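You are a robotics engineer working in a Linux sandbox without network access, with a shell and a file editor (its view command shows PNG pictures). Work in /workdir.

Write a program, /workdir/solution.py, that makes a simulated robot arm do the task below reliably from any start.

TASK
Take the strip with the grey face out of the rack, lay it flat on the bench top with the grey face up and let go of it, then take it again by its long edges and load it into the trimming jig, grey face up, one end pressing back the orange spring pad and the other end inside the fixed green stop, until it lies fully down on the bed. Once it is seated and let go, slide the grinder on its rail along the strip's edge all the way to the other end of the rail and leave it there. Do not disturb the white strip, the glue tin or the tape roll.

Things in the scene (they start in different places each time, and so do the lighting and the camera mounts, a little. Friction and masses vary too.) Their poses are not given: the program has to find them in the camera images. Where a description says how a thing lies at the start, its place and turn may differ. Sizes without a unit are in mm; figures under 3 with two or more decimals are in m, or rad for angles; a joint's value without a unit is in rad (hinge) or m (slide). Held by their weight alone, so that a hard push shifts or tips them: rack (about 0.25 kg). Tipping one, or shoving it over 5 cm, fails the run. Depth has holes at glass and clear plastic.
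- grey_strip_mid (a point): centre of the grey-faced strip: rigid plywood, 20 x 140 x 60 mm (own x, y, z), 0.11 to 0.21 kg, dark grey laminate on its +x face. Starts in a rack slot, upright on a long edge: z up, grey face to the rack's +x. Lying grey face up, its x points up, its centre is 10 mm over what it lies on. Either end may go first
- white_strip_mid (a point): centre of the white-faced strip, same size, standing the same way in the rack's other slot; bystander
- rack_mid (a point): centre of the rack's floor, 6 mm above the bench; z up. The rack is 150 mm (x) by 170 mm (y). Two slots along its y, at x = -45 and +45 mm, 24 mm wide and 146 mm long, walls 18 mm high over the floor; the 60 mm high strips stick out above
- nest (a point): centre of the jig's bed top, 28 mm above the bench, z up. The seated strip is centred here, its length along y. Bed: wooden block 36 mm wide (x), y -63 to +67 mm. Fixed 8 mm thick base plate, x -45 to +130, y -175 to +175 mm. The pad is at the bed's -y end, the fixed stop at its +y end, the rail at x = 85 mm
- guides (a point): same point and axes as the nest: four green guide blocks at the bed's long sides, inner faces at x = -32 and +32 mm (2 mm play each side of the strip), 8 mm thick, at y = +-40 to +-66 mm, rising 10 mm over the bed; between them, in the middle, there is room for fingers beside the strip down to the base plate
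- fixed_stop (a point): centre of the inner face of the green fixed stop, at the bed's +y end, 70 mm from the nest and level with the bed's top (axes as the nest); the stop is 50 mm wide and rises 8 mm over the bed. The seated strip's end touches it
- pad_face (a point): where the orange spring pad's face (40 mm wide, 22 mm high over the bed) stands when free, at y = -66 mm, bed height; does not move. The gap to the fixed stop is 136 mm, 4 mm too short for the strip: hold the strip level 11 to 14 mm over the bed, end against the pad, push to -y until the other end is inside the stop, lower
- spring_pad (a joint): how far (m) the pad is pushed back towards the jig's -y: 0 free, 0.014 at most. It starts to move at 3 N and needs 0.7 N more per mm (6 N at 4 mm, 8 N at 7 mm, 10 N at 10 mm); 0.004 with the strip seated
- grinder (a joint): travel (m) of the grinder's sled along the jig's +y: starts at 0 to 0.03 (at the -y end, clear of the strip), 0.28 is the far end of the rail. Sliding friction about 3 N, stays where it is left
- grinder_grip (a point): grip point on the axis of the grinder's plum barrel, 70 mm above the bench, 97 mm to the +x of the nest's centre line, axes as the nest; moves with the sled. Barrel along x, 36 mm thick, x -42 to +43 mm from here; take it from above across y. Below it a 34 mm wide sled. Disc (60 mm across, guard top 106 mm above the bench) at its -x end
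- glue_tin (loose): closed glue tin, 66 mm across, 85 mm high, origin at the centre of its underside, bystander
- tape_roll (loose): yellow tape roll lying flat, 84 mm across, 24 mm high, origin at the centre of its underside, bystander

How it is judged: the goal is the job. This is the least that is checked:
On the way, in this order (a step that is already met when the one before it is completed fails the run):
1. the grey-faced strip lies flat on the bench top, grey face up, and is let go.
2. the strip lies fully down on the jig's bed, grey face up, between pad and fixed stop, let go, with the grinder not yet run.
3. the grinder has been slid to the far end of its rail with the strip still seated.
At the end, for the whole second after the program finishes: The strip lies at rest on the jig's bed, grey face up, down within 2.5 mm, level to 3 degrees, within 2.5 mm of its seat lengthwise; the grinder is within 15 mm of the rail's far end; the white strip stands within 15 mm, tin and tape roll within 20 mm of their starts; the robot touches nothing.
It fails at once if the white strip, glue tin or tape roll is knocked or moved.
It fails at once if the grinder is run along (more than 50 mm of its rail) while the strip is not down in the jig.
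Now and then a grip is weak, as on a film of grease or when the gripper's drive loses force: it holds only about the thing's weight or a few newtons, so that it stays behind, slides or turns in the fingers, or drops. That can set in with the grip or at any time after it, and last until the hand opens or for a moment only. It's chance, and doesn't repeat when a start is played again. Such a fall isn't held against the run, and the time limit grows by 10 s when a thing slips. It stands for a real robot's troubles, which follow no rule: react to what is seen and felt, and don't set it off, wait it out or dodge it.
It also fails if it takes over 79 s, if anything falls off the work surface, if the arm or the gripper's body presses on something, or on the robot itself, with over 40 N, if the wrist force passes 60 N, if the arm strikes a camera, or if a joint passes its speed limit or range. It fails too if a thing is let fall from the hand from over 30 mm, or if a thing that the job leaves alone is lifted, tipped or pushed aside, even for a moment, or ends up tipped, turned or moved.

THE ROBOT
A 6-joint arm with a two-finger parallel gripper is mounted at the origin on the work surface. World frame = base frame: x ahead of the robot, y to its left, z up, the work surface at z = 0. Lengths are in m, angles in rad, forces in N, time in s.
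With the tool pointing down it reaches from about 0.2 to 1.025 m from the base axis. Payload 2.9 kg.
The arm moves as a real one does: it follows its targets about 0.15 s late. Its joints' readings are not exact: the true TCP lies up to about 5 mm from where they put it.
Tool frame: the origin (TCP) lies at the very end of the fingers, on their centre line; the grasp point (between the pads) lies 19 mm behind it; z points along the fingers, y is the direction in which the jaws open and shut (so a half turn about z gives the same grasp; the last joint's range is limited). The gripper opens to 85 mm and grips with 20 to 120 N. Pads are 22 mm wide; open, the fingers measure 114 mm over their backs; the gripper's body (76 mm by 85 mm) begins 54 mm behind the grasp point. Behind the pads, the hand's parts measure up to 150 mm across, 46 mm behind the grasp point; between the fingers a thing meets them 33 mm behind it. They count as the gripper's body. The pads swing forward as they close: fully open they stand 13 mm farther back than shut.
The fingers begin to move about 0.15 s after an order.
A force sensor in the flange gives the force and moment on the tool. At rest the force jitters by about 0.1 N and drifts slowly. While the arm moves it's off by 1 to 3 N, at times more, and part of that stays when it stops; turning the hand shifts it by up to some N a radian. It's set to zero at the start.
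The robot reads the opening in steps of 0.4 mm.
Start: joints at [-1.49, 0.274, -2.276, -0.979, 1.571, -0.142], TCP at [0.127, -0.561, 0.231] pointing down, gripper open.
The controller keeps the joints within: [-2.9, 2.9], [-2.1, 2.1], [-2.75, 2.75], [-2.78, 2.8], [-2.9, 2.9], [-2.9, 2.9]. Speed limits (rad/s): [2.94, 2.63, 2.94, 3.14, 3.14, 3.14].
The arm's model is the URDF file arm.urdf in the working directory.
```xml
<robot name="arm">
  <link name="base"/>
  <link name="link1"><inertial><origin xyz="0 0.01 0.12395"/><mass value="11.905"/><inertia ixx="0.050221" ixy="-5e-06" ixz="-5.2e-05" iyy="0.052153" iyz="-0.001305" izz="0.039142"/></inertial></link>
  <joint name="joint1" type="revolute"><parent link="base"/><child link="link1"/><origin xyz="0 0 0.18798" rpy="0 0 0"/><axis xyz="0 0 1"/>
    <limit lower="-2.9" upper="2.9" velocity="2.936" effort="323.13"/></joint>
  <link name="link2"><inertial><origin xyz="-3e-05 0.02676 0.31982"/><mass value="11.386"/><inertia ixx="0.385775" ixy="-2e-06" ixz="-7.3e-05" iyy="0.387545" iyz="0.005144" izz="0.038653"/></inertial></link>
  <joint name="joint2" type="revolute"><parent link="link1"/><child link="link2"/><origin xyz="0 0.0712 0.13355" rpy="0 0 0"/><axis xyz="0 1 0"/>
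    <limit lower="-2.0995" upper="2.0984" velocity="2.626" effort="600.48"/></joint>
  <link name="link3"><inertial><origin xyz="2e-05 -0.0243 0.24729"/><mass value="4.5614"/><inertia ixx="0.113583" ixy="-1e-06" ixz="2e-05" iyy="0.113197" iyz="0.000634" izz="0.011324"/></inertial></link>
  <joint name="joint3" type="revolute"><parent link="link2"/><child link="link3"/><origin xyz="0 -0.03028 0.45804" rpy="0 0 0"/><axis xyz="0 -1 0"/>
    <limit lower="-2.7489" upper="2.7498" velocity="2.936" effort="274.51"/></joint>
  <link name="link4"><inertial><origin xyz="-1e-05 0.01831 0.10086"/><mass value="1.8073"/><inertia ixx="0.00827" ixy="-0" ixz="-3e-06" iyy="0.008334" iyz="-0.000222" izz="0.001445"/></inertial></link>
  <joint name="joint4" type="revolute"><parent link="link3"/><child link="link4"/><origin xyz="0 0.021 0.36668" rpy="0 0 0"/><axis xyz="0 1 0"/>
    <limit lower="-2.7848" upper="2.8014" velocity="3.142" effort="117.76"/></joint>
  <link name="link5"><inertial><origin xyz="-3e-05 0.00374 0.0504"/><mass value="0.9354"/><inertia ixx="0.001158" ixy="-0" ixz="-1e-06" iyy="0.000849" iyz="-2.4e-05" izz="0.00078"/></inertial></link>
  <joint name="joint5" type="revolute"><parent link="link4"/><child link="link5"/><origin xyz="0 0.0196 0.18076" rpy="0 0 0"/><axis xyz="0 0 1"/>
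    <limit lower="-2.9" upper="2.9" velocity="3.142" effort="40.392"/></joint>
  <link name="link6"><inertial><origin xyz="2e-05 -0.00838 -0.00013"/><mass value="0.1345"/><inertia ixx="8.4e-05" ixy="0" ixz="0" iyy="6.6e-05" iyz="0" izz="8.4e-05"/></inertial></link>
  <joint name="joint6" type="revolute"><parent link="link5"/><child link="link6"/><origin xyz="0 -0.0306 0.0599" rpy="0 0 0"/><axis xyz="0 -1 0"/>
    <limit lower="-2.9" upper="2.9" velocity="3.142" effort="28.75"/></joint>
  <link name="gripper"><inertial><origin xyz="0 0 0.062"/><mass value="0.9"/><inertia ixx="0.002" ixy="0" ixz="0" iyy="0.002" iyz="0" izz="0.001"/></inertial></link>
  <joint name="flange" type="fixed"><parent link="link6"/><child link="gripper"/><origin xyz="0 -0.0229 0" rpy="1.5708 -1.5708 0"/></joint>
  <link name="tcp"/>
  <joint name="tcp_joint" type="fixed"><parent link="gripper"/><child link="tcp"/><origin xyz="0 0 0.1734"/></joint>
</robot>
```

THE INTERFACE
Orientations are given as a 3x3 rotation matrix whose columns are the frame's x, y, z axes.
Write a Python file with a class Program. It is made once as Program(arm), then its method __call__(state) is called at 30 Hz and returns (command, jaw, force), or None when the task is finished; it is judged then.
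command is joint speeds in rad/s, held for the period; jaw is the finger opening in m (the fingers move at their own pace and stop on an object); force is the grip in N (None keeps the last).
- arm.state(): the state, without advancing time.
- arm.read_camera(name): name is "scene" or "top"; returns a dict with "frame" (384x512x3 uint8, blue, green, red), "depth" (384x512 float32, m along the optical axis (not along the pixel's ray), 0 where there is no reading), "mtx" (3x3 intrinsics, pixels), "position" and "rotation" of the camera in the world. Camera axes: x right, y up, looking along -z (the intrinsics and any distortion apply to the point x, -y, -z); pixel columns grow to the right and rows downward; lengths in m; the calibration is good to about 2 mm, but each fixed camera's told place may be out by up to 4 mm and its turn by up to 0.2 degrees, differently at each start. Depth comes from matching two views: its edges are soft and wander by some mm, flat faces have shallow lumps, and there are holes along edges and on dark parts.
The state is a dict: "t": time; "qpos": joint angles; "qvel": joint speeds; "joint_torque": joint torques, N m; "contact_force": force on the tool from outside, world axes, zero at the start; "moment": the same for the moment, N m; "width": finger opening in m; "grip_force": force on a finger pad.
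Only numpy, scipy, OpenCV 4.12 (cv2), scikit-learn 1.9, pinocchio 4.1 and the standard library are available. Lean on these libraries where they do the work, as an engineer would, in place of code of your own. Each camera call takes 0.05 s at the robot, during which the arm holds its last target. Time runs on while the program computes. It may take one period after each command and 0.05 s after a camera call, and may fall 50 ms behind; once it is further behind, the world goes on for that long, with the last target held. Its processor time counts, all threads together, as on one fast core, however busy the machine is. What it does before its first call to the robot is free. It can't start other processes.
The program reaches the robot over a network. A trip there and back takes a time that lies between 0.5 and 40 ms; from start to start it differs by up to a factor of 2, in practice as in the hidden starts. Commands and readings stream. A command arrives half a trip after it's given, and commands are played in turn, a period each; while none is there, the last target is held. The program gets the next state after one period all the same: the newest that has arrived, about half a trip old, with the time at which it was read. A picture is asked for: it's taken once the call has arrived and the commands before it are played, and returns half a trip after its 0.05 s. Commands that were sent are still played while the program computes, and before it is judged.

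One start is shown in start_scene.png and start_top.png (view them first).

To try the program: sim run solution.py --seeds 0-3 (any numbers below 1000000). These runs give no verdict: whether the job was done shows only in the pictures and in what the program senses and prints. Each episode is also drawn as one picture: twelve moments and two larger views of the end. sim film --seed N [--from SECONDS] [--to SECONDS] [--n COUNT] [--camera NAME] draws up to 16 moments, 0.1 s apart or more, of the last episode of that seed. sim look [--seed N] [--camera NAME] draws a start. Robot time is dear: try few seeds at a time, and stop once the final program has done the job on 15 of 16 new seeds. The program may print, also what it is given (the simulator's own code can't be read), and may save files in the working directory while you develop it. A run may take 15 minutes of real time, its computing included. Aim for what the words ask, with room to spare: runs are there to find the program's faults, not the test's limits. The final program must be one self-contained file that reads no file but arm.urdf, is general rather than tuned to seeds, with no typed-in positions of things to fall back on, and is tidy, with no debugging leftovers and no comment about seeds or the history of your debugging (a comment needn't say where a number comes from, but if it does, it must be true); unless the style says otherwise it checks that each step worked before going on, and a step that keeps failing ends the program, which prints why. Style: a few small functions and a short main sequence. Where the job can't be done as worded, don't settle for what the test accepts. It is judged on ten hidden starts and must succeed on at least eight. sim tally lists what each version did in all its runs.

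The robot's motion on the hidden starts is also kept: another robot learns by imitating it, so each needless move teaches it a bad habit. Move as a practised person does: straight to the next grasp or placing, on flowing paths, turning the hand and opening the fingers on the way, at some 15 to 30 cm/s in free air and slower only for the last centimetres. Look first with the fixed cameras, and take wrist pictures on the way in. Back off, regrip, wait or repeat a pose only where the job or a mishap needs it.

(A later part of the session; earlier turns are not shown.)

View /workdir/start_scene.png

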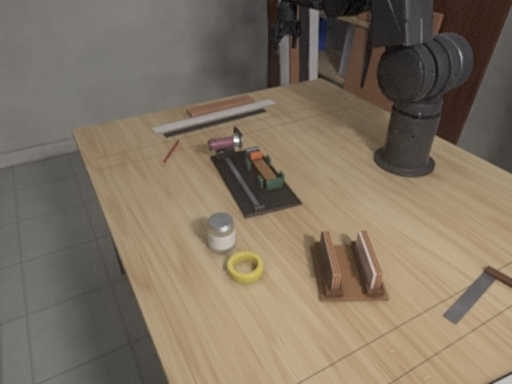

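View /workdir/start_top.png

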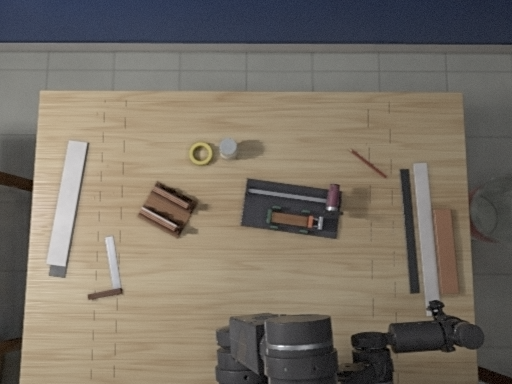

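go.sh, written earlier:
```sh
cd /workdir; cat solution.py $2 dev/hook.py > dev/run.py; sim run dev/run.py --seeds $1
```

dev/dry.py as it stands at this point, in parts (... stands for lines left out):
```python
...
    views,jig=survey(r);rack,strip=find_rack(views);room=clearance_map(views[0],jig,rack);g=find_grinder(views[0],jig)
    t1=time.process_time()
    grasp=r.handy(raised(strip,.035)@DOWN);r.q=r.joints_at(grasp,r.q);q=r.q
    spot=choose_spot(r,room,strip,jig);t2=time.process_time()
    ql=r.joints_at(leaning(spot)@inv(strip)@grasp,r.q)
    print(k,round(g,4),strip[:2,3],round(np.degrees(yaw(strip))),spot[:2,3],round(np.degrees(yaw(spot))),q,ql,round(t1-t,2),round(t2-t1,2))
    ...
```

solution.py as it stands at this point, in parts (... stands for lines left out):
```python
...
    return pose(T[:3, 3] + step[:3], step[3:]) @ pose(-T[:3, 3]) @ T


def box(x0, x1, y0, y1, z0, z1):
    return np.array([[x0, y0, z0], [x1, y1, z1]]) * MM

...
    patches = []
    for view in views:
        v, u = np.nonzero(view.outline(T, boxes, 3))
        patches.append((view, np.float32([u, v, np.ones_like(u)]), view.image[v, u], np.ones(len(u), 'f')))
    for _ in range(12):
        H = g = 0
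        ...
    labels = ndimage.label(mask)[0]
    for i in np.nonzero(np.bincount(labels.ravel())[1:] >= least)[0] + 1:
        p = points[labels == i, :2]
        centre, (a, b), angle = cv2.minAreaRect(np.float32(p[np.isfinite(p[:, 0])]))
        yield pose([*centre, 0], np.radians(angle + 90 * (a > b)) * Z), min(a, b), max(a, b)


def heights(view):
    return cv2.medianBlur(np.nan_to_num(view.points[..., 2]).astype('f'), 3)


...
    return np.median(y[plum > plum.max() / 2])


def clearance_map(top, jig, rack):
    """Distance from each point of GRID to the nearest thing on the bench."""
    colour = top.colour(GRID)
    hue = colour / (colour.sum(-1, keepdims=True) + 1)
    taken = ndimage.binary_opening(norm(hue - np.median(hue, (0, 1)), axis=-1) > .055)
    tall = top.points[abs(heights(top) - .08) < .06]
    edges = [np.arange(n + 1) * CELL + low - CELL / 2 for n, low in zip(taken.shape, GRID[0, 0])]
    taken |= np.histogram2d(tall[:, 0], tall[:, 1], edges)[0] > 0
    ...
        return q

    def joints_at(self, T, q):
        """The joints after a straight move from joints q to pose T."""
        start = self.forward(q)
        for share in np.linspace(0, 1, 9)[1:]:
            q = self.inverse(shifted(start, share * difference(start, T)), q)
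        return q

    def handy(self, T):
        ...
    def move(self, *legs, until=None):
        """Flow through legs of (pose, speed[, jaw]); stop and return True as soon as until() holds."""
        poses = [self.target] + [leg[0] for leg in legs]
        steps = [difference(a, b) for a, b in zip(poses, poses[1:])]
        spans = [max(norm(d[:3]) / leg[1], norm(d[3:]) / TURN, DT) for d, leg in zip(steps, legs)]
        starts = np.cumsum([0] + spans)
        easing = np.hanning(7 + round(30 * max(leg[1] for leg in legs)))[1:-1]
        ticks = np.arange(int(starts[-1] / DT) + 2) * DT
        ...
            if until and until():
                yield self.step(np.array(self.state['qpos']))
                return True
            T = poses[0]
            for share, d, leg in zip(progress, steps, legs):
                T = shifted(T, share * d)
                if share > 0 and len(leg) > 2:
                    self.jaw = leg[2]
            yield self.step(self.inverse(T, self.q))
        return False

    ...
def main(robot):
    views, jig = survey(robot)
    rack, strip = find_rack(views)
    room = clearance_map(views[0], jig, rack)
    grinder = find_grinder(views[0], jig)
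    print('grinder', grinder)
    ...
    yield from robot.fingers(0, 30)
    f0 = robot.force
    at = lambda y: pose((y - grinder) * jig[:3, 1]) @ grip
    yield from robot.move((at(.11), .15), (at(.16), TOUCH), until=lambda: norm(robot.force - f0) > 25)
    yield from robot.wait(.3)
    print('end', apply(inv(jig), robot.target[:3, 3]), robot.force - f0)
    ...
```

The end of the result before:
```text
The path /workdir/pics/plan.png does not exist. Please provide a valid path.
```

```bash
cd /workdir; python - <<'E'
s=open('dev/dry.py').read()
s=s.replace("    spot=choose_spot(r,room,strip,jig);t2","    try: spot=choose_spot(r,room,strip,jig)\n    except Failed: spot=strip; print('FAIL')\n    t2")
open('dev/dry.py','w').write(s)
E
OMP_NUM_THREADS=1 python dev/dry.py
```

View /workdir/pics/plan.png

```text
0 -0.1195 [0.58 0.32] -14 [0.39 0.18] -80 [ 0.39  0.84 -2.09 -1.36  1.57 -0.93] [ 0.57  0.81 -2.53 -1.41  0.86  0.53] 0.46 0.08
1 -0.125 [0.56 0.41] 19 [0.52 0.2 ] 126 [ 0.51  0.86 -1.99 -1.28  1.57  1.76] [-0.    0.71 -2.16 -0.77  2.18 -0.8 ] 0.44 0.08
FAIL
2 -0.116 [0.45 0.4 ] 11 [0.45 0.4 ] 11 [-8.57 -1.51  0.29  3.37  1.57 -7.18] [-8.37 -1.02  1.25  4.41  2.14 -7.16] 0.46 1.18
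3 -0.118 [0.56 0.24] -22 [0.71 0.26] -70 [ 0.28  0.82 -2.25 -1.5   1.57 -0.91] [ 0.44  1.04 -1.73 -1.11  0.79  0.12] 0.36 0.09
4 -0.1085 [0.49 0.31] 1 [0.5  0.04] -115 [ 0.42  0.82 -2.32 -1.57  1.57 -1.16] [ 0.16  0.71 -2.22 -0.84  0.95  0.77] 0.47 0.07
5 -0.121 [0.35 0.38] -17 [0.6  0.28] -95 [-2.14 -8.31 -0.88  9.    1.57 -3.42] [-2.41 25.23 75.08 50.8   2.08 -2.16] 0.46 0.42
6 -0.132 [0.43 0.33] -9 [0.66 0.34] -63 [ 0.5   0.83 -2.43 -1.68  1.57 -0.93] [ 0.57  1.03 -1.77 -1.14  0.79  0.12] 0.41 0.1
7 -0.1155 [0.42 0.41] 9 [0.44 0.22] 131 [ 0.64  0.82 -2.3  -1.55  1.57  2.06] [ 0.04  0.66 -2.33 -0.86  2.15 -0.85] 0.36 0.14
8 -0.1195 [0.37 0.24] -5 [ 0.36 -0.06] 81 [ 0.66  1.83 -3.1  -3.35  1.57  2.32] [-0.75  2.48 -3.5  -3.9   2.2  -0.77] 0.39 0.09
9 -0.1165 [0.37 0.25] 14 [ 0.74 -0.15] 78 [ 0.51  0.51 -4.6  -3.55  1.57  4.98] [-0.5   2.42 -4.56 -5.12  2.31  2.73] 0.39 0.41
10 -0.113 [0.6  0.18] -28 [ 0.42 -0.07] -115 [ 0.17  0.83 -2.19 -1.45  1.57 -0.92] [-0.04  0.81 -2.54 -1.42  0.86  0.53] 0.49 0.11
FAIL
11 -0.1195 [0.33 0.31] -16 [0.33 0.31] -16 [ 0.57 -3.56 -3.61  1.51  1.57 -0.73] [ 0.87 -2.87 -3.78  0.27  0.87 -0.57] 0.48 1.7
[ WARN:0@10.239] global loadsave.cpp:1063 imwrite_ Unsupported depth image for selected encoder is fallbacked to CV_8U.
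```

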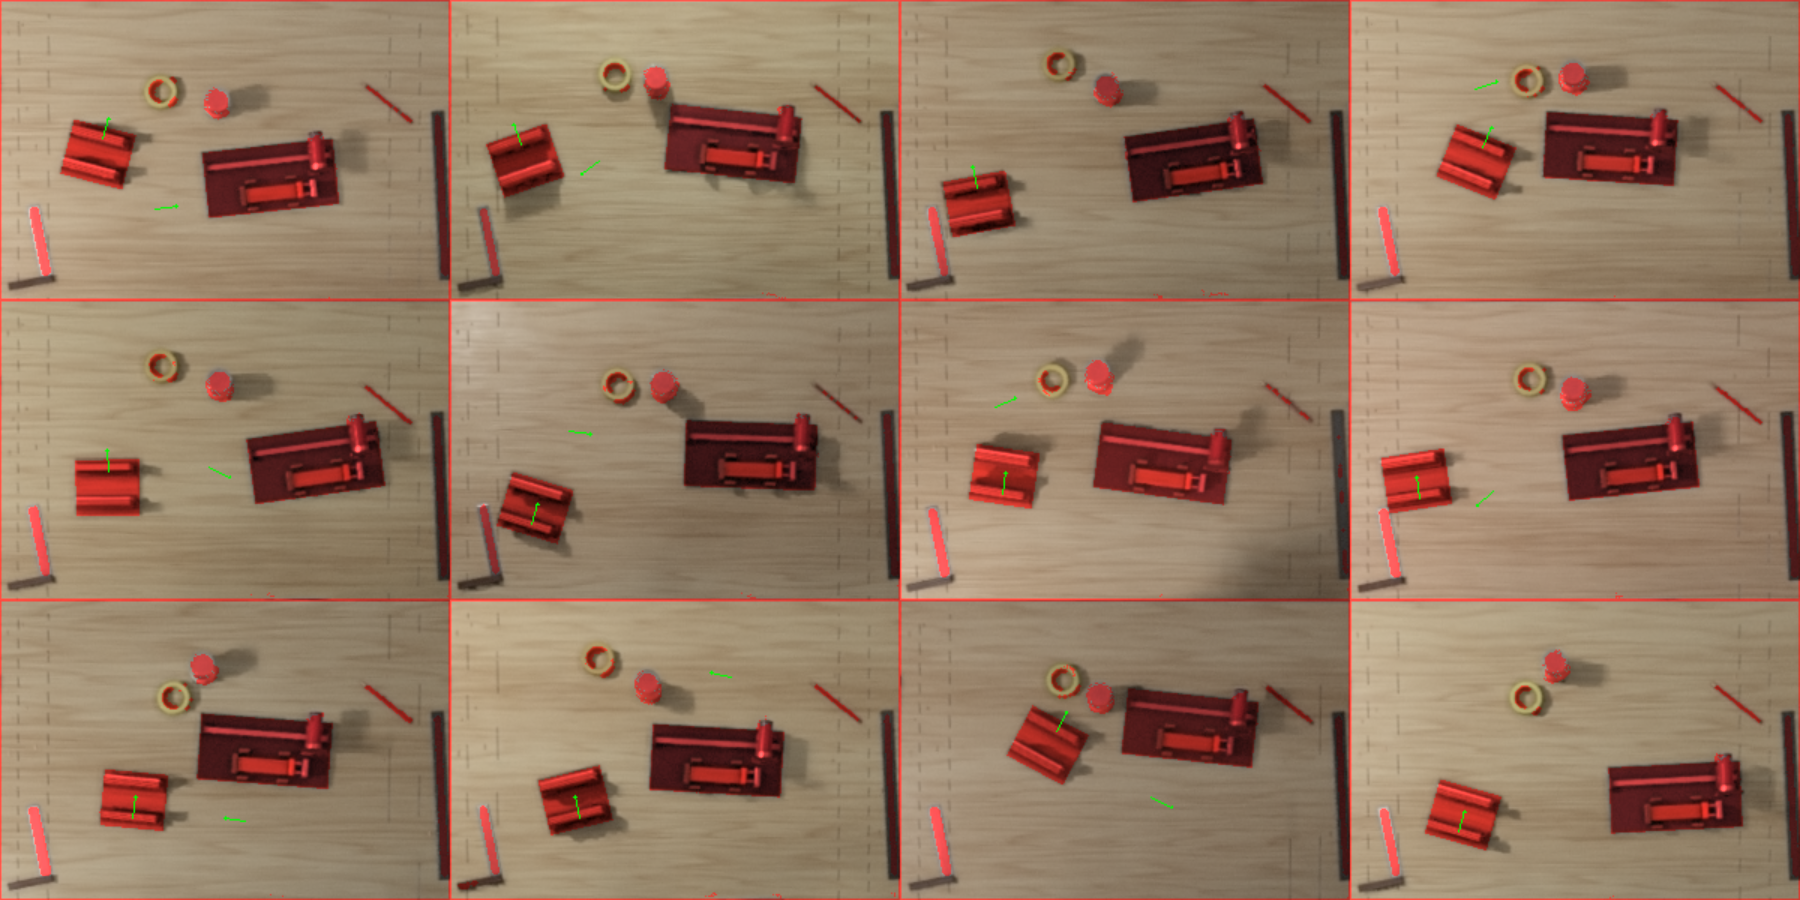

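```bash
cd /workdir; python - <<'E'
s=open('solution.py').read()
s=s.replace('''def box(x0''','''def polar(T):
    """A pose with its place as (radius, azimuth, height) and its turn relative to the azimuth."""
    x, y, z = T[:3, 3]
    P = pose(rotvec=-np.arctan2(y, x) * Z) @ T
    P[1, 3] = np.arctan2(y, x)
    return P


def cartesian(P):
    return pose(rotvec=P[1, 3] * Z) @ pose(-P[1, 3] * Y) @ P


def box(x0''',1)
s=s.replace('''        """The joints after a straight move from joints q to pose T."""
        start = self.forward(q)
        for share in np.linspace(0, 1, 9)[1:]:
            q = self.inverse(shifted(start, share * difference(start, T)), q)
''','''        """The joints after a move from joints q to pose T."""
        start = polar(self.forward(q))
        for share in np.linspace(0, 1, 9)[1:]:
            q = self.inverse(cartesian(shifted(start, share * difference(start, polar(T)))), q)
''')
s=s.replace('''        steps = [difference(a, b) for a, b in zip(poses, poses[1:])]
        spans = [max(norm(d[:3]) / leg[1], norm(d[3:]) / TURN, DT) for d, leg in zip(steps, legs)]
''','''        steps = [difference(polar(a), polar(b)) for a, b in zip(poses, poses[1:])]
        spans = [max(norm(d[:3] * [1, norm(leg[0][:2, 3]), 1]) / leg[1], norm(d[3:]) / TURN, DT)
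                 for d, leg in zip(steps, legs)]
''').replace("            T = poses[0]\n","            T = polar(poses[0])\n").replace("self.inverse(T, self.q))","self.inverse(cartesian(T), self.q))")
s=s.replace("clearance_map(top, jig, rack)","clearance_map(views, jig, rack)").replace("clearance_map(views[0]","clearance_map(views").replace("    colour = top.colour(GRID)\n","    colour = views[0].colour(GRID)\n")
s=s.replace("tall = top.points[abs(heights(top) - .08) < .06]","tall = np.vstack([view.points[abs(heights(view) - .078) < .06] for view in views])").replace("np.float32","np.float32").replace(".astype('f'), 3)",".astype('f'), 5)")
s=s.replace("yield from robot.move((at(.11), .15), (at(.16), TOUCH)","yield from robot.move(*[(at(y), .15) for y in np.linspace(grinder,.11,9)[1:]], (at(.13), TOUCH),(at(.16), TOUCH)")
open('solution.py','w').write(s)
E
sed -i 's/clearance_map(views\[0\]/clearance_map(views/' dev/dry.py; OMP_NUM_THREADS=1 python dev/dry.py; bash dev/go.sh 0
```

```text
0 -0.1195 [0.58 0.32] -14 [0.39 0.18] -80 [ 0.39  0.84 -2.09 -1.36  1.57 -0.93] [ 0.57  0.81 -2.53 -1.41  0.86  0.53] 0.51 0.08
1 -0.125 [0.56 0.41] 19 [0.42 0.18] -66 [ 0.51  0.86 -1.99 -1.28  1.57 -1.39] [ 0.55  1.03 -2.55 -1.86  0.8   0.2 ] 0.49 0.08
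2 -0.116 [0.45 0.4 ] 11 [0.45 0.09] -79 [ 0.59  0.82 -2.28 -1.53  1.57 -1.17] [ 0.33  1.02 -2.54 -1.85  0.8   0.2 ] 0.47 0.08
3 -0.118 [0.56 0.24] -22 [0.71 0.26] -70 [ 0.28  0.82 -2.25 -1.5   1.57 -0.91] [ 0.44  1.04 -1.73 -1.11  0.79  0.12] 0.47 0.07
4 -0.1085 [0.49 0.31] 1 [0.5  0.04] -115 [ 0.42  0.82 -2.32 -1.57  1.57 -1.16] [ 0.16  0.71 -2.22 -0.84  0.95  0.77] 0.5 0.06
5 -0.121 [0.35 0.38] -17 [0.52 0.09] -80 [ 0.67  0.84 -2.49 -1.76  1.57 -0.6 ] [ 0.29  0.97 -2.38 -1.66  0.79  0.18] 0.47 0.08
6 -0.132 [0.43 0.33] -9 [0.66 0.34] -63 [ 0.49  0.83 -2.43 -1.68  1.57 -0.93] [ 0.57  1.03 -1.77 -1.14  0.79  0.12] 0.41 0.06
7 -0.1155 [0.42 0.41] 9 [0.45 0.12] -105 [ 0.64  0.82 -2.3  -1.55  1.57 -1.08] [ 0.34  0.69 -2.31 -0.91  0.95  0.78] 0.34 0.19
8 -0.1195 [0.37 0.24] -5 [0.6  0.25] -67 [ 0.4   0.95 -2.7  -2.07  1.57 -1.08] [ 0.49  0.97 -2.06 -1.35  0.79  0.14] 0.39 0.1
9 -0.1165 [0.37 0.25] 14 [0.61 0.17] -75 [ 0.42  0.94 -2.68 -2.05  1.57 -1.4 ] [ 0.37  0.97 -2.09 -1.38  0.79  0.15] 0.37 0.08
10 -0.113 [0.6  0.18] -28 [0.39 0.26] -56 [ 0.17  0.83 -2.19 -1.45  1.57 -0.92] [ 0.73  1.01 -2.52 -1.82  0.79  0.2 ] 0.52 0.19
11 -0.1195 [0.33 0.31] -16 [0.39 0.01] -119 [ 0.57  0.92 -2.67 -2.03  1.57 -0.73] [ 0.12  0.67 -2.52 -1.09  0.96  0.79] 0.46 0.09
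seed 0: stopped at 12.97 s: the force at the wrist passed 60 N (12.97 s, 0.29 s of it while the program computed)
  peaks (forces smoothed over 0.04 s; joint_speed as a share of its limit): {'wrist_N': 64.94, 'joint_speed': 0.7}
  printed:
    log 0
    grinder -0.11949999999999994
    spot [0.358 0.152] -96.99484487402285
    touch [ 0.0006  0.0002  0.003   0.0002 -0.0013  0.0006] [-3.0634 -0.733  20.542 ]
seed 0 drawn, picture: /workdir/pics/film_13_0.png
1 run
[ WARN:0@7.074] global loadsave.cpp:1063 imwrite_ Unsupported depth image for selected encoder is fallbacked to CV_8U.
```

View /workdir/pics/film_13_0.png

```bash
cd /workdir; cat > dev/log.py <<'E'
import sys,pickle; sys.path.insert(0,'.')
from solution import *
np.set_printoptions(precision=1,suppress=True,linewidth=220,floatmode='fixed')
log,shots=pickle.load(open(f'data/run{sys.argv[1]}.pkl','rb'))
class A:
    def state(s): return log[0][0]
r=Robot(A()); a,b=float(sys.argv[2]),float(sys.argv[3]); n=int(sys.argv[4]) if len(sys.argv)>4 else 1
for st,q,jaw in log[::n]:
    if a<=st['t']<=b:
        p=r.forward(st['qpos'])[:3,3]*1e3; c=r.forward(q)[:3,3]*1e3
        print(f"{st['t']:.2f}",p,'lead',c-p,'F',st['contact_force'],'M(cNm)',st['moment']*100,f"w {st['width']*1e3:.1f}/{jaw*1e3:.0f} g {st['grip_force']:.0f}")
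E
python dev/log.py 0 0 9.3 4; python dev/log.py 0 9.3 14
```

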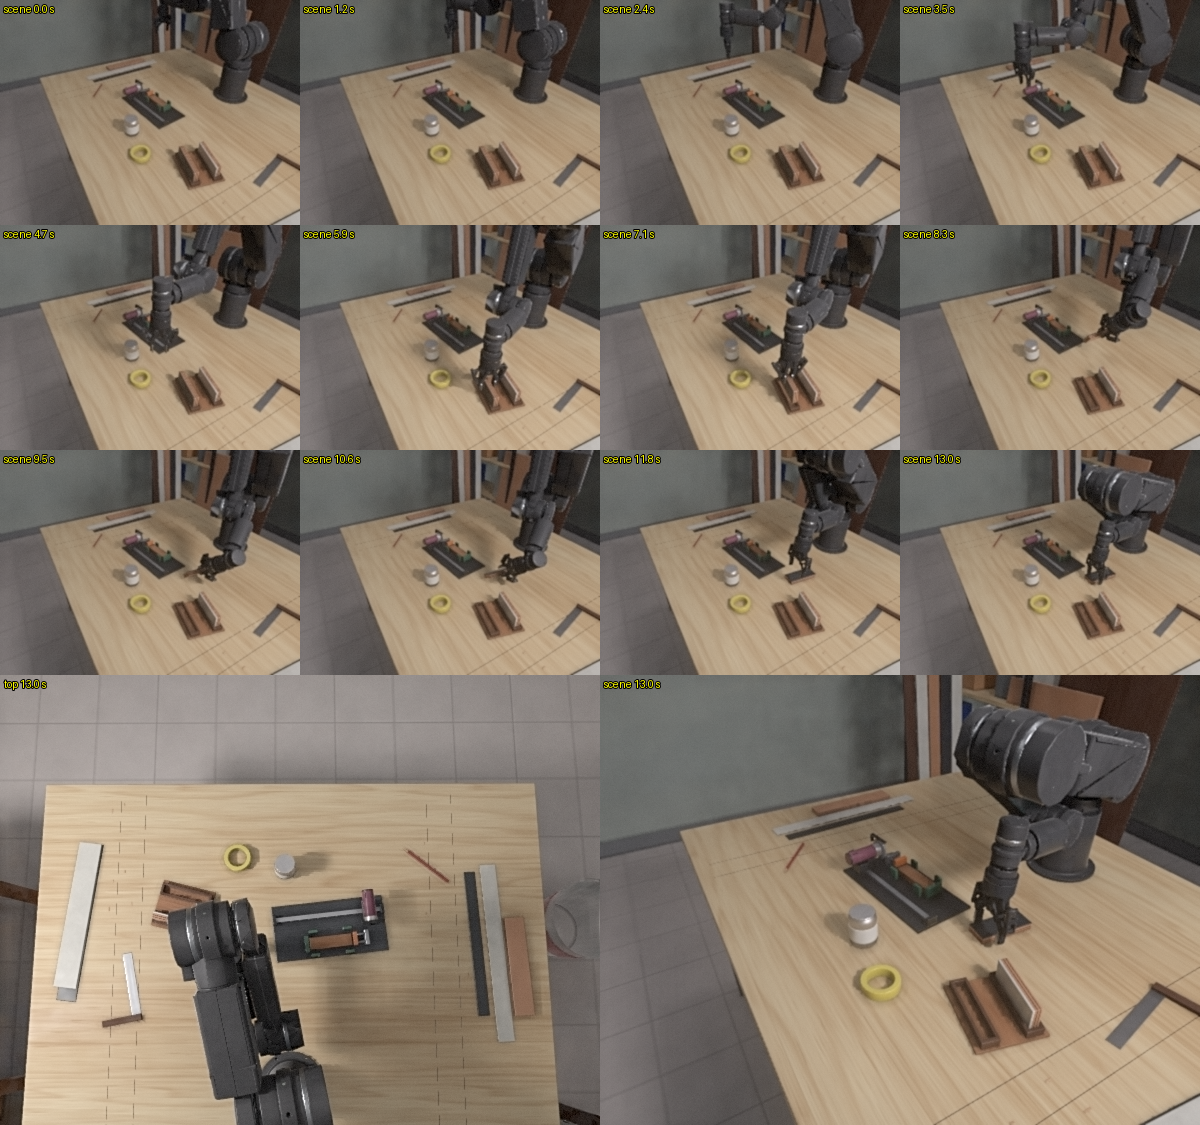

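```text
0.00 [ 127.0 -560.4  230.8] lead [ 0.1  0.0 -0.0] F [0.0 0.0 0.0] M(cNm) [-0.0 -0.1  0.1] w 85.5/45 g 0
0.54 [ 127.0 -560.4  230.8] lead [ 4.8  0.7 -0.4] F [-0.1  0.1 -0.0] M(cNm) [-0.1  0.4  0.2] w 85.5/45 g 0
0.68 [ 128.3 -560.1  230.8] lead [23.7  3.8 -2.3] F [-1.7  0.2  0.1] M(cNm) [-0.4  8.2  0.5] w 72.1/45 g 0
0.81 [ 142.1 -557.0  230.5] lead [40.4  7.2 -5.0] F [-2.4 -0.7  0.1] M(cNm) [-3.7  8.4  0.9] w 52.7/45 g 0
0.94 [ 169.9 -550.9  227.5] lead [44.1  9.6 -4.9] F [-1.8 -1.3 -0.7] M(cNm) [-1.1  4.4  0.9] w 45.1/45 g 0
1.07 [ 201.4 -543.2  224.2] lead [43.6 12.2 -4.7] F [-1.8  0.9  0.0] M(cNm) [-1.6  7.3  1.2] w 45.1/45 g 0
1.21 [ 232.6 -533.5  221.2] lead [42.9 14.6 -4.6] F [-1.0  0.8 -0.5] M(cNm) [-0.5  6.0 -0.4] w 45.1/45 g 0
1.34 [ 263.3 -522.0  218.2] lead [42.2 17.1 -4.7] F [-2.5  0.2 -1.5] M(cNm) [-0.6  7.9  0.2] w 45.1/45 g 0
1.48 [ 293.4 -508.9  215.2] lead [41.3 19.5 -4.7] F [-2.8  0.1 -0.1] M(cNm) [-0.2 12.2  1.9] w 45.1/45 g 0
1.61 [ 322.8 -494.0  212.3] lead [40.3 21.9 -4.7] F [-2.8  0.9  0.5] M(cNm) [-3.1 11.0  1.8] w 45.1/45 g 0
1.74 [ 351.5 -477.4  209.3] lead [39.2 24.3 -4.7] F [-2.7 -0.0  0.2] M(cNm) [-1.9  9.9  1.1] w 45.1/45 g 0
1.88 [ 379.3 -459.1  206.3] lead [37.9 26.6 -4.7] F [-3.4 -0.7 -0.2] M(cNm) [-2.1 14.1  0.4] w 45.1/45 g 0
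2.01 [ 406.2 -439.2  203.3] lead [36.5 28.8 -4.8] F [-3.6 -1.3  0.1] M(cNm) [-3.5 14.8  3.7] w 45.1/45 g 0
2.14 [ 432.0 -417.8  200.3] lead [35.0 31.0 -4.8] F [-4.8 -0.1  0.1] M(cNm) [-3.6 13.6  3.3] w 45.1/45 g 0
2.27 [ 456.7 -394.8  197.4] lead [33.3 33.1 -4.8] F [-4.1 -0.5  0.4] M(cNm) [-5.4 17.2  3.2] w 45.1/45 g 0
2.41 [ 480.2 -370.3  194.4] lead [31.5 35.0 -4.8] F [-4.1 -1.7 -0.5] M(cNm) [-6.8 17.4  3.3] w 45.1/45 g 0
2.54 [ 502.3 -344.5  191.4] lead [29.6 36.9 -4.8] F [-6.6 -2.1 -0.1] M(cNm) [-6.7 17.4  3.4] w 45.1/45 g 0
2.67 [ 523.1 -317.3  188.4] lead [27.6 38.7 -4.8] F [-4.9 -1.7 -0.5] M(cNm) [-7.8 19.8  3.4] w 45.1/45 g 0
2.81 [ 542.4 -288.9  185.4] lead [25.5 40.4 -4.9] F [-5.2 -2.7 -0.6] M(cNm) [-10.1  19.0   5.1] w 45.1/45 g 0
2.94 [ 560.1 -259.3  182.5] lead [23.3 42.0 -4.9] F [-4.4 -2.2 -0.1] M(cNm) [-10.5  16.7   5.5] w 45.1/45 g 0
3.08 [ 576.3 -228.6  179.5] lead [21.0 43.4 -4.9] F [-5.7 -2.3  0.5] M(cNm) [-11.2  18.0   3.8] w 45.1/45 g 0
3.21 [ 590.7 -197.0  176.5] lead [18.5 44.7 -4.9] F [-6.3 -4.5 -0.3] M(cNm) [-13.1  19.9   4.0] w 45.1/45 g 0
3.34 [ 603.4 -164.4  173.5] lead [16.1 45.9 -4.9] F [-5.9 -5.1 -0.6] M(cNm) [-15.4  20.7   6.0] w 45.1/45 g 0
3.48 [ 614.3 -131.0  170.5] lead [13.5 46.9 -4.9] F [-5.8 -4.3 -0.7] M(cNm) [-16.4  20.5   5.8] w 45.1/45 g 0
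3.61 [623.3 -97.0 167.5] lead [10.9 47.8 -5.0] F [-6.3 -4.5 -2.1] M(cNm) [-18.6  21.2   6.7] w 45.1/45 g 0
3.74 [630.4 -62.3 164.6] lead [ 8.2 48.6 -5.0] F [-6.5 -5.8 -0.2] M(cNm) [-18.2  22.0   6.0] w 45.1/45 g 0
3.88 [635.6 -27.1 161.6] lead [ 5.5 49.1 -5.0] F [-5.0 -5.2  0.1] M(cNm) [-18.6  21.1   6.8] w 45.1/45 g 0
4.01 [638.9   8.4 158.6] lead [ 2.7 49.6 -5.0] F [-5.7 -5.1 -0.4] M(cNm) [-21.8  19.0   7.4] w 45.1/45 g 0
4.14 [640.1  44.3 155.6] lead [-0.1 49.9 -5.0] F [-5.9 -7.8 -0.7] M(cNm) [-20.0  20.0   8.3] w 45.1/45 g 0
4.28 [639.3  80.3 152.6] lead [-2.9 50.0 -5.0] F [-5.2 -6.9  0.8] M(cNm) [-23.1  20.2   6.8] w 45.1/45 g 0
4.41 [636.5 116.3 149.6] lead [-5.8 50.0 -5.1] F [-6.2 -5.8  0.1] M(cNm) [-24.7  18.0   9.3] w 45.1/45 g 0
4.54 [631.7 152.3 146.7] lead [-8.6 49.8 -5.1] F [-4.6 -6.3 -0.8] M(cNm) [-25.9  17.8   8.8] w 45.1/45 g 0
4.67 [624.8 188.1 143.7] lead [-11.5  49.4  -5.1] F [-4.9 -8.7 -0.3] M(cNm) [-26.4  14.7   8.7] w 45.1/45 g 0
4.81 [615.9 223.6 140.7] lead [-14.3  48.9  -5.1] F [-4.9 -9.2 -0.3] M(cNm) [-28.3  14.5   8.4] w 45.1/45 g 0
4.94 [605.0 258.7 137.7] lead [-16.1  45.8  -7.6] F [-3.7 -8.2  0.8] M(cNm) [-29.0  16.9   8.7] w 45.1/45 g 0
5.08 [592.9 292.2 134.2] lead [-11.8  29.8 -23.5] F [-4.4 -9.2 -0.9] M(cNm) [-27.4  16.0   8.9] w 45.1/45 g 0
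5.21 [584.2 316.7 123.3] lead [ -4.5   8.1 -41.9] F [-4.2 -8.7  0.6] M(cNm) [-22.9  17.6   8.2] w 45.1/45 g 0
5.34 [580.1 325.2  96.6] lead [ -0.4  -0.3 -34.2] F [-4.2 -8.1  0.9] M(cNm) [-26.0  15.4   6.9] w 45.1/45 g 0
5.47 [577.3 324.9  68.8] lead [  2.4   0.0 -17.5] F [-4.4 -8.6 -0.6] M(cNm) [-29.1  14.3   9.5] w 45.1/45 g 0
5.61 [577.9 325.1  54.9] lead [  1.8  -0.2 -11.4] F [-4.2 -8.1  0.3] M(cNm) [-29.3  14.7   9.5] w 45.1/45 g 0
5.74 [579.6 325.8  47.6] lead [ 0.1 -0.9 -6.6] F [-3.5 -8.8  0.8] M(cNm) [-27.9  13.5   8.8] w 45.1/45 g 0
5.88 [579.6 325.8  42.7] lead [ 0.1 -0.9 -1.7] F [-3.8 -8.8  0.1] M(cNm) [-30.5  13.3   7.5] w 45.1/0 g 0
6.01 [579.7 325.8  42.0] lead [ 0.0 -0.9 -1.0] F [-4.0 -8.4  0.2] M(cNm) [-30.9  13.2   9.8] w 44.4/0 g 0
6.14 [579.9 325.9  42.2] lead [-0.2 -1.0 -1.2] F [-5.4 -8.4  1.3] M(cNm) [-23.7  42.2  10.7] w 25.3/0 g 1
6.28 [580.0 326.0  42.3] lead [-0.3 -1.1 -1.3] F [-4.5 -9.1  2.6] M(cNm) [-39.8  25.1  10.1] w 19.0/0 g 59
6.53 [580.0 326.0  42.3] lead [-0.3 -1.1 -0.5] F [-5.2 -9.5  4.8] M(cNm) [-45.6  32.6   8.7] w 19.0/0 g 59
6.66 [580.1 326.0  42.2] lead [-0.4 -1.1  4.9] F [ -9.2 -11.5  14.4] M(cNm) [-87.4 114.0  14.2] w 19.0/0 g 60
6.79 [580.0 325.9  42.2] lead [-0.3 -1.1 16.5] F [-3.3 -7.4  8.7] M(cNm) [-8.5 -6.1 11.7] w 19.0/0 g 59
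6.92 [578.9 325.5  47.1] lead [ 0.8 -0.6 34.7] F [-4.9 -8.3 -3.5] M(cNm) [-31.3  16.8   7.8] w 19.0/0 g 58
7.06 [581.5 326.6  69.2] lead [-3.1 -3.1 45.5] F [-4.2 -8.4 -2.4] M(cNm) [-28.0  13.2   9.3] w 19.0/0 g 58
7.19 [581.7 326.6 100.5] lead [-14.4 -14.9  34.8] F [-3.8 -7.6 -1.9] M(cNm) [-25.3  13.0   8.7] w 19.0/0 g 58
7.33 [579.5 318.3 132.0] lead [-35.8 -30.6   5.6] F [-1.1 -6.9  1.1] M(cNm) [-17.7  -5.4   9.5] w 19.0/0 g 59
7.46 [560.8 296.6 141.0] lead [-44.7 -35.1  -5.9] F [-4.0 -6.1 -0.3] M(cNm) [-16.8  14.3   6.5] w 19.0/0 g 59
7.59 [530.9 270.2 135.7] lead [-43.2 -33.9  -3.1] F [-5.2 -7.2 -2.5] M(cNm) [-5.3 29.0  2.6] w 19.0/0 g 59
7.72 [501.2 244.5 131.0] lead [-42.6 -32.4  -0.8] F [-6.6 -5.7 -3.3] M(cNm) [ 9.2 30.4 -2.1] w 19.0/0 g 59
7.86 [473.6 221.0 129.7] lead [-44.8 -31.9  -2.1] F [-4.6 -5.6 -0.7] M(cNm) [22.8 28.2 -3.5] w 19.0/0 g 59
7.99 [443.4 197.8 126.7] lead [-45.0 -30.4  -1.5] F [-7.4 -5.9 -2.8] M(cNm) [36.2 28.5 -6.2] w 19.0/0 g 59
8.12 [413.1 175.8 124.2] lead [-42.0 -26.7  -5.8] F [-6.9 -3.8 -2.1] M(cNm) [51.7 24.5 -8.8] w 19.0/0 g 59
8.26 [386.4 157.5 121.9] lead [-28.3 -16.8 -26.3] F [-4.9 -4.1 -2.6] M(cNm) [ 54.5  19.9 -13.5] w 19.0/0 g 59
8.39 [372.8 148.1 112.3] lead [-16.3  -8.3 -48.0] F [-5.1 -3.3 -0.1] M(cNm) [53.6  7.7 -7.1] w 19.0/0 g 59
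8.53 [366.5 144.0  84.5] lead [-10.0  -4.2 -38.9] F [-5.7 -2.0 -3.5] M(cNm) [65.6  7.6 -8.4] w 19.0/0 g 59
8.66 [360.8 140.8  54.9] lead [ -4.3  -1.1 -14.5] F [-5.8 -4.7 -5.6] M(cNm) [ 76.6   8.4 -11.9] w 19.0/0 g 59
8.79 [359.6 140.0  42.9] lead [-3.1 -0.2 -3.1] F [-5.0 -3.1 -3.9] M(cNm) [76.0  6.4 -7.7] w 19.0/0 g 59
8.93 [359.8 140.4  42.2] lead [-3.3 -0.7 -2.4] F [-5.5 -3.1 -2.6] M(cNm) [68.9  5.7 -8.8] w 19.0/0 g 59
9.06 [359.0 140.8  42.4] lead [-2.5 -1.0 -2.7] F [-6.0 -3.3 -3.2] M(cNm) [ 67.7   8.5 -11.4] w 19.0/0 g 59
9.19 [358.3 140.7  41.5] lead [-1.8 -0.9 -3.7] F [-5.5 -3.8 -2.8] M(cNm) [67.6  6.5 -9.2] w 19.0/0 g 59
9.32 [357.6 140.4  39.4] lead [-1.1 -0.7 -3.6] F [-5.2 -2.8 -2.9] M(cNm) [69.0  5.7 -9.6] w 19.0/0 g 59
9.36 [357.5 140.4  38.8] lead [-1.0 -0.6 -3.5] F [-4.9 -2.5 -3.2] M(cNm) [ 69.0   5.9 -10.6] w 19.0/0 g 59
9.39 [357.3 140.3  38.1] lead [-0.8 -0.5 -3.3] F [-5.7 -2.7 -3.1] M(cNm) [70.9  6.6 -9.5] w 19.0/0 g 59
9.43 [357.2 140.2  37.5] lead [-0.7 -0.4 -3.1] F [-5.5 -3.1 -3.0] M(cNm) [ 71.2   6.3 -11.9] w 19.0/0 g 59
9.46 [357.1 140.1  36.8] lead [-0.6 -0.4 -3.0] F [-5.4 -3.2 -3.1] M(cNm) [ 69.0   5.7 -10.9] w 19.0/0 g 59
9.49 [357.0 140.1  36.2] lead [-0.5 -0.3 -2.9] F [-5.5 -3.3 -3.4] M(cNm) [68.7  7.1 -9.8] w 19.0/0 g 59
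9.53 [356.9 140.0  35.7] lead [-0.4 -0.3 -2.9] F [-5.0 -3.2 -3.5] M(cNm) [71.3  7.9 -9.2] w 19.0/0 g 59
9.56 [356.9 140.0  35.2] lead [-0.4 -0.2 -2.8] F [-4.5 -2.8 -1.1] M(cNm) [40.2 10.1 -1.8] w 19.0/0 g 59
9.59 [357.1 140.0  34.8] lead [0.0 0.0 0.0] F [-8.3  1.6 13.2] M(cNm) [-95.6  97.0 -57.6] w 19.0/0 g 59
9.62 [357.4 140.0  34.5] lead [-0.3  0.0  0.3] F [-12.5   3.3  25.2] M(cNm) [-253.2  181.1 -122.2] w 19.0/0 g 58
9.66 [357.8 139.9  34.3] lead [-0.7  0.1  0.5] F [-4.6 -4.3 12.4] M(cNm) [-181.3   49.2  -17.8] w 19.0/0 g 58
9.69 [357.8 139.7  34.1] lead [-0.7  0.3  0.7] F [-7.4 -2.1 21.5] M(cNm) [-295.4  100.5  -48.6] w 19.0/0 g 59
9.72 [357.8 139.6  34.1] lead [-0.7  0.4  0.6] F [-9.3 -3.6 17.4] M(cNm) [-254.7  114.5  -65.2] w 19.0/0 g 58
9.76 [357.8 139.6  34.1] lead [-0.7  0.4  0.7] F [-9.0 -4.2 17.9] M(cNm) [-264.7  114.2  -63.1] w 19.0/0 g 58
9.79 [357.8 139.6  34.1] lead [-0.7  0.4  0.7] F [-9.0 -3.8 17.7] M(cNm) [-263.6  115.9  -62.2] w 19.0/0 g 58
9.82 [357.8 139.6  34.1] lead [-0.7  0.4  0.7] F [-8.7 -4.2 17.6] M(cNm) [-264.0  115.4  -63.9] w 19.0/32 g 58
9.86 [357.8 139.6  34.1] lead [-0.7  0.4  0.7] F [-9.4 -4.0 17.6] M(cNm) [-264.5  115.7  -62.2] w 19.0/32 g 58
9.89 [357.8 139.6  34.1] lead [-0.7  0.4  0.7] F [-9.1 -4.3 17.8] M(cNm) [-264.9  114.9  -62.6] w 19.0/32 g 58
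9.93 [357.8 139.6  34.1] lead [-0.7  0.4  0.7] F [-8.4 -4.0 17.6] M(cNm) [-265.9  114.3  -64.6] w 19.0/32 g 58
9.96 [357.8 139.6  34.1] lead [-0.7  0.4  0.7] F [-8.7 -4.2 17.9] M(cNm) [-264.8  113.7  -62.8] w 19.0/32 g 58
9.99 [357.8 139.6  34.1] lead [-0.7  0.4  0.7] F [-7.6  1.1 11.1] M(cNm) [-77.8  72.6 -48.3] w 19.4/32 g 35
10.03 [357.8 139.6  34.1] lead [-0.7  0.4  0.7] F [-5.9 -3.2 -1.9] M(cNm) [ 40.9  13.0 -12.0] w 23.8/32 g 0
10.06 [357.8 139.6  34.1] lead [-0.6  0.4  0.7] F [-5.3 -3.2 -1.7] M(cNm) [ 46.5  13.7 -10.6] w 28.5/32 g 0
10.09 [357.8 139.6  34.1] lead [-0.7  0.4  0.7] F [-5.9 -3.3 -1.9] M(cNm) [50.1 10.8 -9.9] w 31.7/32 g 0
10.12 [357.8 139.6  34.1] lead [-0.7  0.4  0.7] F [-5.6 -2.9 -2.1] M(cNm) [ 49.0  11.1 -12.2] w 32.1/32 g 0
10.16 [357.8 139.6  34.1] lead [-0.7  0.4  0.7] F [-5.5 -3.0 -1.8] M(cNm) [ 47.4  10.6 -11.0] w 32.1/32 g 0
10.19 [357.8 139.6  34.1] lead [-0.7  0.4  0.7] F [-5.3 -2.9 -1.7] M(cNm) [ 47.3  11.5 -11.5] w 32.1/32 g 0
10.22 [357.8 139.6  34.1] lead [-0.6  0.5  0.7] F [-5.7 -2.9 -1.7] M(cNm) [49.0 12.5 -8.2] w 32.1/32 g 0
10.26 [357.7 139.6  34.1] lead [-0.6  0.7  0.7] F [-5.6 -2.8 -1.6] M(cNm) [47.5  8.6 -5.9] w 32.1/32 g 0
10.29 [357.5 139.5  34.0] lead [-0.3  1.3  0.8] F [-5.1 -3.0 -1.4] M(cNm) [51.1  3.3 -6.5] w 32.1/32 g 0
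10.32 [357.3 139.4  33.9] lead [0.0 2.1 0.9] F [-5.2 -2.4 -1.0] M(cNm) [50.0  7.3 -5.9] w 32.1/32 g 0
10.36 [357.2 139.3  33.8] lead [0.4 3.3 1.0] F [-5.0 -3.0 -1.1] M(cNm) [48.6  8.5 -7.8] w 32.1/32 g 0
10.39 [356.9 139.2  33.7] lead [0.9 4.9 1.1] F [-4.9 -2.4 -1.9] M(cNm) [50.0  5.2 -4.3] w 32.1/32 g 0
10.43 [356.4 139.2  33.5] lead [1.7 6.7 1.3] F [-4.2 -2.8 -1.1] M(cNm) [49.6  2.3 -1.8] w 32.1/32 g 0
10.46 [355.6 139.3  33.1] lead [2.8 8.7 1.7] F [-4.5 -2.7 -1.9] M(cNm) [52.1  3.0 -4.5] w 32.1/32 g 0
10.49 [354.5 139.5  32.8] lead [ 4.3 10.9  2.0] F [-4.9 -3.4 -2.0] M(cNm) [50.9  3.7 -5.9] w 32.1/32 g 0
10.53 [353.5 139.9  32.7] lead [ 5.6 12.9  2.1] F [-5.5 -3.7 -1.9] M(cNm) [47.5  7.8 -8.8] w 32.1/32 g 0
10.56 [353.1 140.9  32.7] lead [ 6.4 14.5  2.1] F [-5.7 -3.6 -1.8] M(cNm) [46.3 10.5 -9.8] w 32.1/32 g 0
10.59 [353.2 142.5  32.8] lead [ 6.5 15.5  2.0] F [-5.5 -3.6 -1.8] M(cNm) [ 48.5  12.6 -11.6] w 32.1/32 g 0
10.62 [354.0 144.7  33.0] lead [ 6.1 15.9  1.8] F [-5.6 -4.2 -1.8] M(cNm) [ 46.5  12.3 -11.9] w 32.1/32 g 0
10.66 [355.2 147.4  33.4] lead [ 5.2 15.9  1.6] F [-4.8 -4.6 -1.8] M(cNm) [ 48.7  13.1 -13.3] w 32.1/32 g 0
10.69 [356.5 150.4  33.8] lead [ 4.1 15.6  1.8] F [-5.1 -3.5 -1.3] M(cNm) [ 50.6  14.1 -11.7] w 32.1/32 g 0
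10.72 [357.9 153.5  34.3] lead [ 3.1 15.4  2.6] F [-5.4 -3.8 -1.9] M(cNm) [ 50.3  13.2 -11.2] w 32.1/32 g 0
10.76 [359.1 156.6  34.6] lead [ 2.2 15.3  4.3] F [-6.3 -4.0 -1.4] M(cNm) [ 51.4  13.1 -10.0] w 32.1/32 g 0
10.79 [360.0 159.5  35.0] lead [ 1.7 15.5  7.1] F [-6.3 -4.2 -1.9] M(cNm) [ 51.6  11.7 -10.0] w 32.1/85 g 0
10.82 [360.5 162.3  35.3] lead [ 1.6 15.9 10.8] F [-5.5 -4.3 -1.4] M(cNm) [ 39.4  11.9 -10.3] w 32.1/85 g 0
10.86 [360.6 164.9  35.8] lead [ 1.8 16.3 15.1] F [-5.6 -3.6 -1.6] M(cNm) [40.9  9.6 -9.1] w 32.1/85 g 0
10.89 [360.5 167.5  36.6] lead [ 2.2 16.5 19.3] F [-5.0 -3.9 -1.7] M(cNm) [41.1 11.5 -9.0] w 32.1/85 g 0
10.93 [360.3 170.1  37.9] lead [ 2.7 15.9 22.7] F [-5.5 -4.1 -3.0] M(cNm) [ 43.1  10.9 -12.7] w 32.1/85 g 0
10.96 [360.2 172.9  40.0] lead [ 2.9 14.4 24.7] F [-4.8 -3.4 -3.2] M(cNm) [ 44.5  10.7 -10.4] w 32.5/85 g 0
10.99 [360.5 176.0  43.1] lead [ 2.7 11.7 24.7] F [-5.9 -3.1 -3.2] M(cNm) [ 46.9  12.8 -11.5] w 36.8/85 g 0
11.03 [361.4 179.3  47.2] lead [ 1.8  7.7 22.6] F [-5.7 -3.7 -2.1] M(cNm) [ 45.8  12.5 -12.5] w 41.6/85 g 0
11.06 [362.8 182.9  52.0] lead [ 0.2  2.8 18.7] F [-5.2 -2.6 -2.2] M(cNm) [ 45.3  13.2 -10.6] w 46.3/85 g 0
11.09 [364.6 186.3  57.1] lead [-1.8 -2.5 13.5] F [-5.0 -4.3 -2.1] M(cNm) [40.5 10.8 -8.7] w 51.5/85 g 0
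11.12 [366.7 190.0  62.3] lead [-4.1 -8.1  7.8] F [-6.5 -2.7 -1.9] M(cNm) [ 42.1  13.7 -11.9] w 56.2/85 g 0
11.16 [369.5 193.5  67.3] lead [ -7.1 -13.7   2.1] F [-6.4 -0.4 -2.1] M(cNm) [44.6 12.7 -7.0] w 61.4/85 g 0
11.19 [371.9 195.9  71.4] lead [ -9.8 -18.1  -3.0] F [-5.7 -0.1 -0.8] M(cNm) [39.5  9.6 -5.2] w 66.1/85 g 0
11.22 [373.2 196.5  74.2] lead [-11.3 -20.7  -6.8] F [-4.2 -0.8  0.3] M(cNm) [35.1  9.6 -2.6] w 70.9/85 g 0
11.26 [373.1 195.3  75.8] lead [-11.5 -21.6  -9.5] F [-5.6 -2.6 -0.2] M(cNm) [31.3 14.1 -6.1] w 75.2/85 g 0
11.29 [372.3 193.2  76.7] lead [-11.0 -21.4 -11.6] F [-6.0 -2.5 -0.6] M(cNm) [28.0 14.7 -6.7] w 79.6/85 g 0
11.32 [371.2 190.6  76.9] lead [-10.2 -20.8 -13.0] F [-6.8 -2.7 -0.5] M(cNm) [24.6 17.3 -7.3] w 84.0/85 g 0
11.36 [370.1 187.8  76.5] lead [ -9.4 -20.0 -13.9] F [-5.8 -2.9 -0.3] M(cNm) [21.7 17.5 -7.6] w 84.7/85 g 0
11.39 [369.1 185.1  75.5] lead [ -8.8 -19.2 -14.3] F [-5.5 -2.7 -0.6] M(cNm) [19.9 15.8 -3.5] w 85.1/85 g 0
11.43 [368.5 182.6  74.3] lead [ -8.5 -18.6 -14.3] F [-5.1 -3.6 -2.1] M(cNm) [16.8 17.5 -4.1] w 85.1/85 g 0
11.46 [368.0 180.2  72.8] lead [ -8.5 -18.1 -14.0] F [-4.5 -2.9 -1.1] M(cNm) [15.0 16.5 -3.2] w 85.1/85 g 0
11.49 [367.7 178.0  71.3] lead [ -8.6 -17.7 -13.4] F [-5.7 -1.6 -1.9] M(cNm) [15.2 17.0 -2.1] w 85.1/85 g 0
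11.53 [367.7 175.9  69.7] lead [ -8.9 -17.4 -12.4] F [-6.2 -2.5 -1.2] M(cNm) [12.1 22.9 -2.7] w 85.1/85 g 0
11.56 [368.6 174.2  68.3] lead [-10.1 -17.4 -11.1] F [-7.3 -2.9 -0.3] M(cNm) [ 8.0 26.7 -3.5] w 85.1/85 g 0
11.59 [371.2 173.1  67.3] lead [-13.1 -18.1  -9.7] F [-7.5 -2.1 -0.1] M(cNm) [ 7.1 27.8 -2.0] w 85.1/85 g 0
11.62 [375.9 172.7  66.6] lead [-17.9 -19.2  -8.2] F [-7.4 -3.1  0.2] M(cNm) [ 3.7 28.3 -0.4] w 85.1/85 g 0
11.66 [382.3 172.7  66.2] lead [-24.3 -20.6  -6.2] F [-6.0 -3.1  0.4] M(cNm) [ 3.4 25.8  1.0] w 85.1/85 g 0
11.69 [389.8 172.7  66.0] lead [-31.8 -20.7  -6.0] F [-6.2 -3.4  0.9] M(cNm) [ 1.0 21.4  1.7] w 85.1/85 g 0
11.72 [397.4 172.4  66.0] lead [-39.4 -20.4  -6.0] F [-4.8 -2.8  0.8] M(cNm) [-1.4 19.1  2.1] w 85.1/85 g 0
11.76 [404.4 171.7  65.9] lead [-46.4 -19.7  -5.9] F [-4.4 -2.9  1.5] M(cNm) [-5.3 16.4  4.5] w 85.1/85 g 0
11.79 [409.5 170.1  64.7] lead [-51.5 -18.1  -4.7] F [-4.3 -3.0  1.0] M(cNm) [-8.3 14.1  2.8] w 85.1/85 g 0
11.82 [412.0 167.9  61.8] lead [-54.0 -15.9  -1.8] F [-5.3 -3.5  0.7] M(cNm) [-12.2  16.5   1.8] w 85.1/85 g 0
11.86 [412.7 165.8  58.6] lead [-54.7 -13.8   1.4] F [-5.6 -3.5 -0.8] M(cNm) [-14.8  23.2   2.4] w 85.1/85 g 0
11.89 [413.0 164.6  56.4] lead [-55.0 -12.6   3.6] F [-4.4 -3.9 -2.2] M(cNm) [-15.4  25.2   2.9] w 85.1/85 g 0
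11.93 [413.6 164.2  55.8] lead [-55.6 -12.2   4.1] F [-5.2 -2.9 -1.2] M(cNm) [-12.2  25.5   1.5] w 85.1/85 g 0
12.07 [417.1 165.8  60.5] lead [-59.1 -13.8  -1.0] F [-5.1 -1.7 -0.7] M(cNm) [-7.9 26.1  3.9] w 85.1/85 g 0
12.11 [417.0 165.9  60.9] lead [-59.0 -13.9  -2.5] F [-5.0 -2.3 -0.5] M(cNm) [-8.9 26.1  2.5] w 85.1/85 g 0
12.14 [416.8 165.8  61.2] lead [-58.8 -13.8  -4.4] F [-5.1 -2.2 -1.1] M(cNm) [-9.1 27.7  2.6] w 85.1/85 g 0
12.18 [416.7 165.7  61.6] lead [-58.7 -13.7  -7.0] F [-5.4 -2.4 -1.3] M(cNm) [-9.5 27.0  3.0] w 85.1/85 g 0
12.21 [416.8 165.5  62.1] lead [-58.8 -13.5 -10.1] F [-5.8 -2.4 -0.9] M(cNm) [-11.1  28.8   3.2] w 85.1/85 g 0
12.24 [417.3 165.3  63.0] lead [-59.3 -13.3 -13.6] F [-5.4 -1.7 -0.7] M(cNm) [-9.7 29.9  2.9] w 85.1/85 g 0
12.28 [418.0 165.2  63.7] lead [-60.0 -13.2 -17.1] F [-5.6 -1.7 -0.3] M(cNm) [-8.3 25.4  5.1] w 85.1/85 g 0
12.31 [418.4 165.0  63.7] lead [-60.4 -13.0 -19.7] F [-5.4 -1.8  0.4] M(cNm) [-8.2 25.4  4.6] w 85.1/85 g 0
12.34 [418.1 164.7  62.5] lead [-60.1 -12.7 -21.2] F [-5.0 -1.7  0.7] M(cNm) [-9.7 24.7  3.0] w 85.1/85 g 0
12.38 [417.1 164.3  60.1] lead [-59.1 -12.3 -21.5] F [-5.2 -1.8 -0.1] M(cNm) [-9.0 24.3  3.7] w 85.1/85 g 0
12.41 [415.7 163.9  56.9] lead [-57.7 -11.9 -20.9] F [-5.9 -1.6 -0.6] M(cNm) [-10.9  28.1   2.3] w 85.1/85 g 0
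12.44 [414.2 163.5  53.3] lead [-56.2 -11.5 -20.0] F [-5.9 -1.2  0.3] M(cNm) [-9.1 28.1  3.7] w 85.1/85 g 0
12.47 [413.0 163.3  49.6] lead [-55.0 -11.3 -19.0] F [-5.7 -1.8  0.6] M(cNm) [-11.1  24.4   2.5] w 85.1/85 g 0
12.51 [412.2 163.1  46.0] lead [-54.2 -11.1 -18.0] F [-5.4 -1.0 -0.8] M(cNm) [-10.6  27.0   3.5] w 85.1/85 g 0
12.54 [411.7 162.9  42.5] lead [-53.7 -10.9 -17.2] F [-5.2 -1.7 -0.1] M(cNm) [-9.6 27.8  2.1] w 85.1/85 g 0
12.57 [411.3 162.9  39.2] lead [-53.3 -10.9 -16.5] F [-5.1 -1.4 -0.1] M(cNm) [-7.5 26.4  2.9] w 85.1/85 g 0
12.61 [411.0 162.8  36.0] lead [-53.0 -10.8 -16.0] F [-5.4 -1.6 -0.2] M(cNm) [-9.6 25.6  2.2] w 85.1/85 g 0
12.64 [410.8 162.8  33.0] lead [-52.8 -10.8 -15.7] F [-5.5 -1.8  0.2] M(cNm) [-9.7 25.1  3.6] w 85.1/85 g 0
12.68 [410.6 162.7  30.1] lead [-52.6 -10.7 -15.4] F [-5.5 -2.4 -0.5] M(cNm) [-10.0  26.8   3.8] w 85.1/85 g 0
12.71 [410.4 162.7  27.2] lead [-52.4 -10.7 -15.2] F [-5.1 -2.5  0.2] M(cNm) [-9.5 24.6  3.1] w 85.1/85 g 0
12.74 [410.2 162.6  24.3] lead [-52.2 -10.6 -15.0] F [-5.2 -2.3  0.4] M(cNm) [-7.6 24.9  3.3] w 85.1/85 g 0
12.78 [410.0 162.6  21.5] lead [-52.0 -10.6 -14.6] F [-5.1 -1.7 -0.7] M(cNm) [-6.2 22.7  2.9] w 85.1/85 g 0
12.81 [409.7 162.5  18.7] lead [-51.7 -10.5 -13.9] F [-5.0 -1.4 -0.1] M(cNm) [-8.0 25.0  4.6] w 85.1/85 g 0
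12.84 [409.5 162.5  15.8] lead [-51.5 -10.5 -12.6] F [-5.7 -2.2  0.2] M(cNm) [-10.0  25.9   2.8] w 85.1/85 g 0
12.88 [409.3 162.5  13.0] lead [-51.3 -10.5 -10.6] F [-5.7 -2.1 -0.1] M(cNm) [-10.7  26.6   3.7] w 85.1/85 g 0
12.91 [409.2 162.4  10.2] lead [-51.2 -10.4  -8.1] F [-5.4 -2.5 -0.5] M(cNm) [-9.9 25.4  3.8] w 85.1/85 g 0
12.94 [409.3 162.4   8.0] lead [-51.3 -10.4  -6.0] F [-17.6  -8.3  68.4] M(cNm) [-395.4  172.4  -53.2] w 85.1/85 g 35
```

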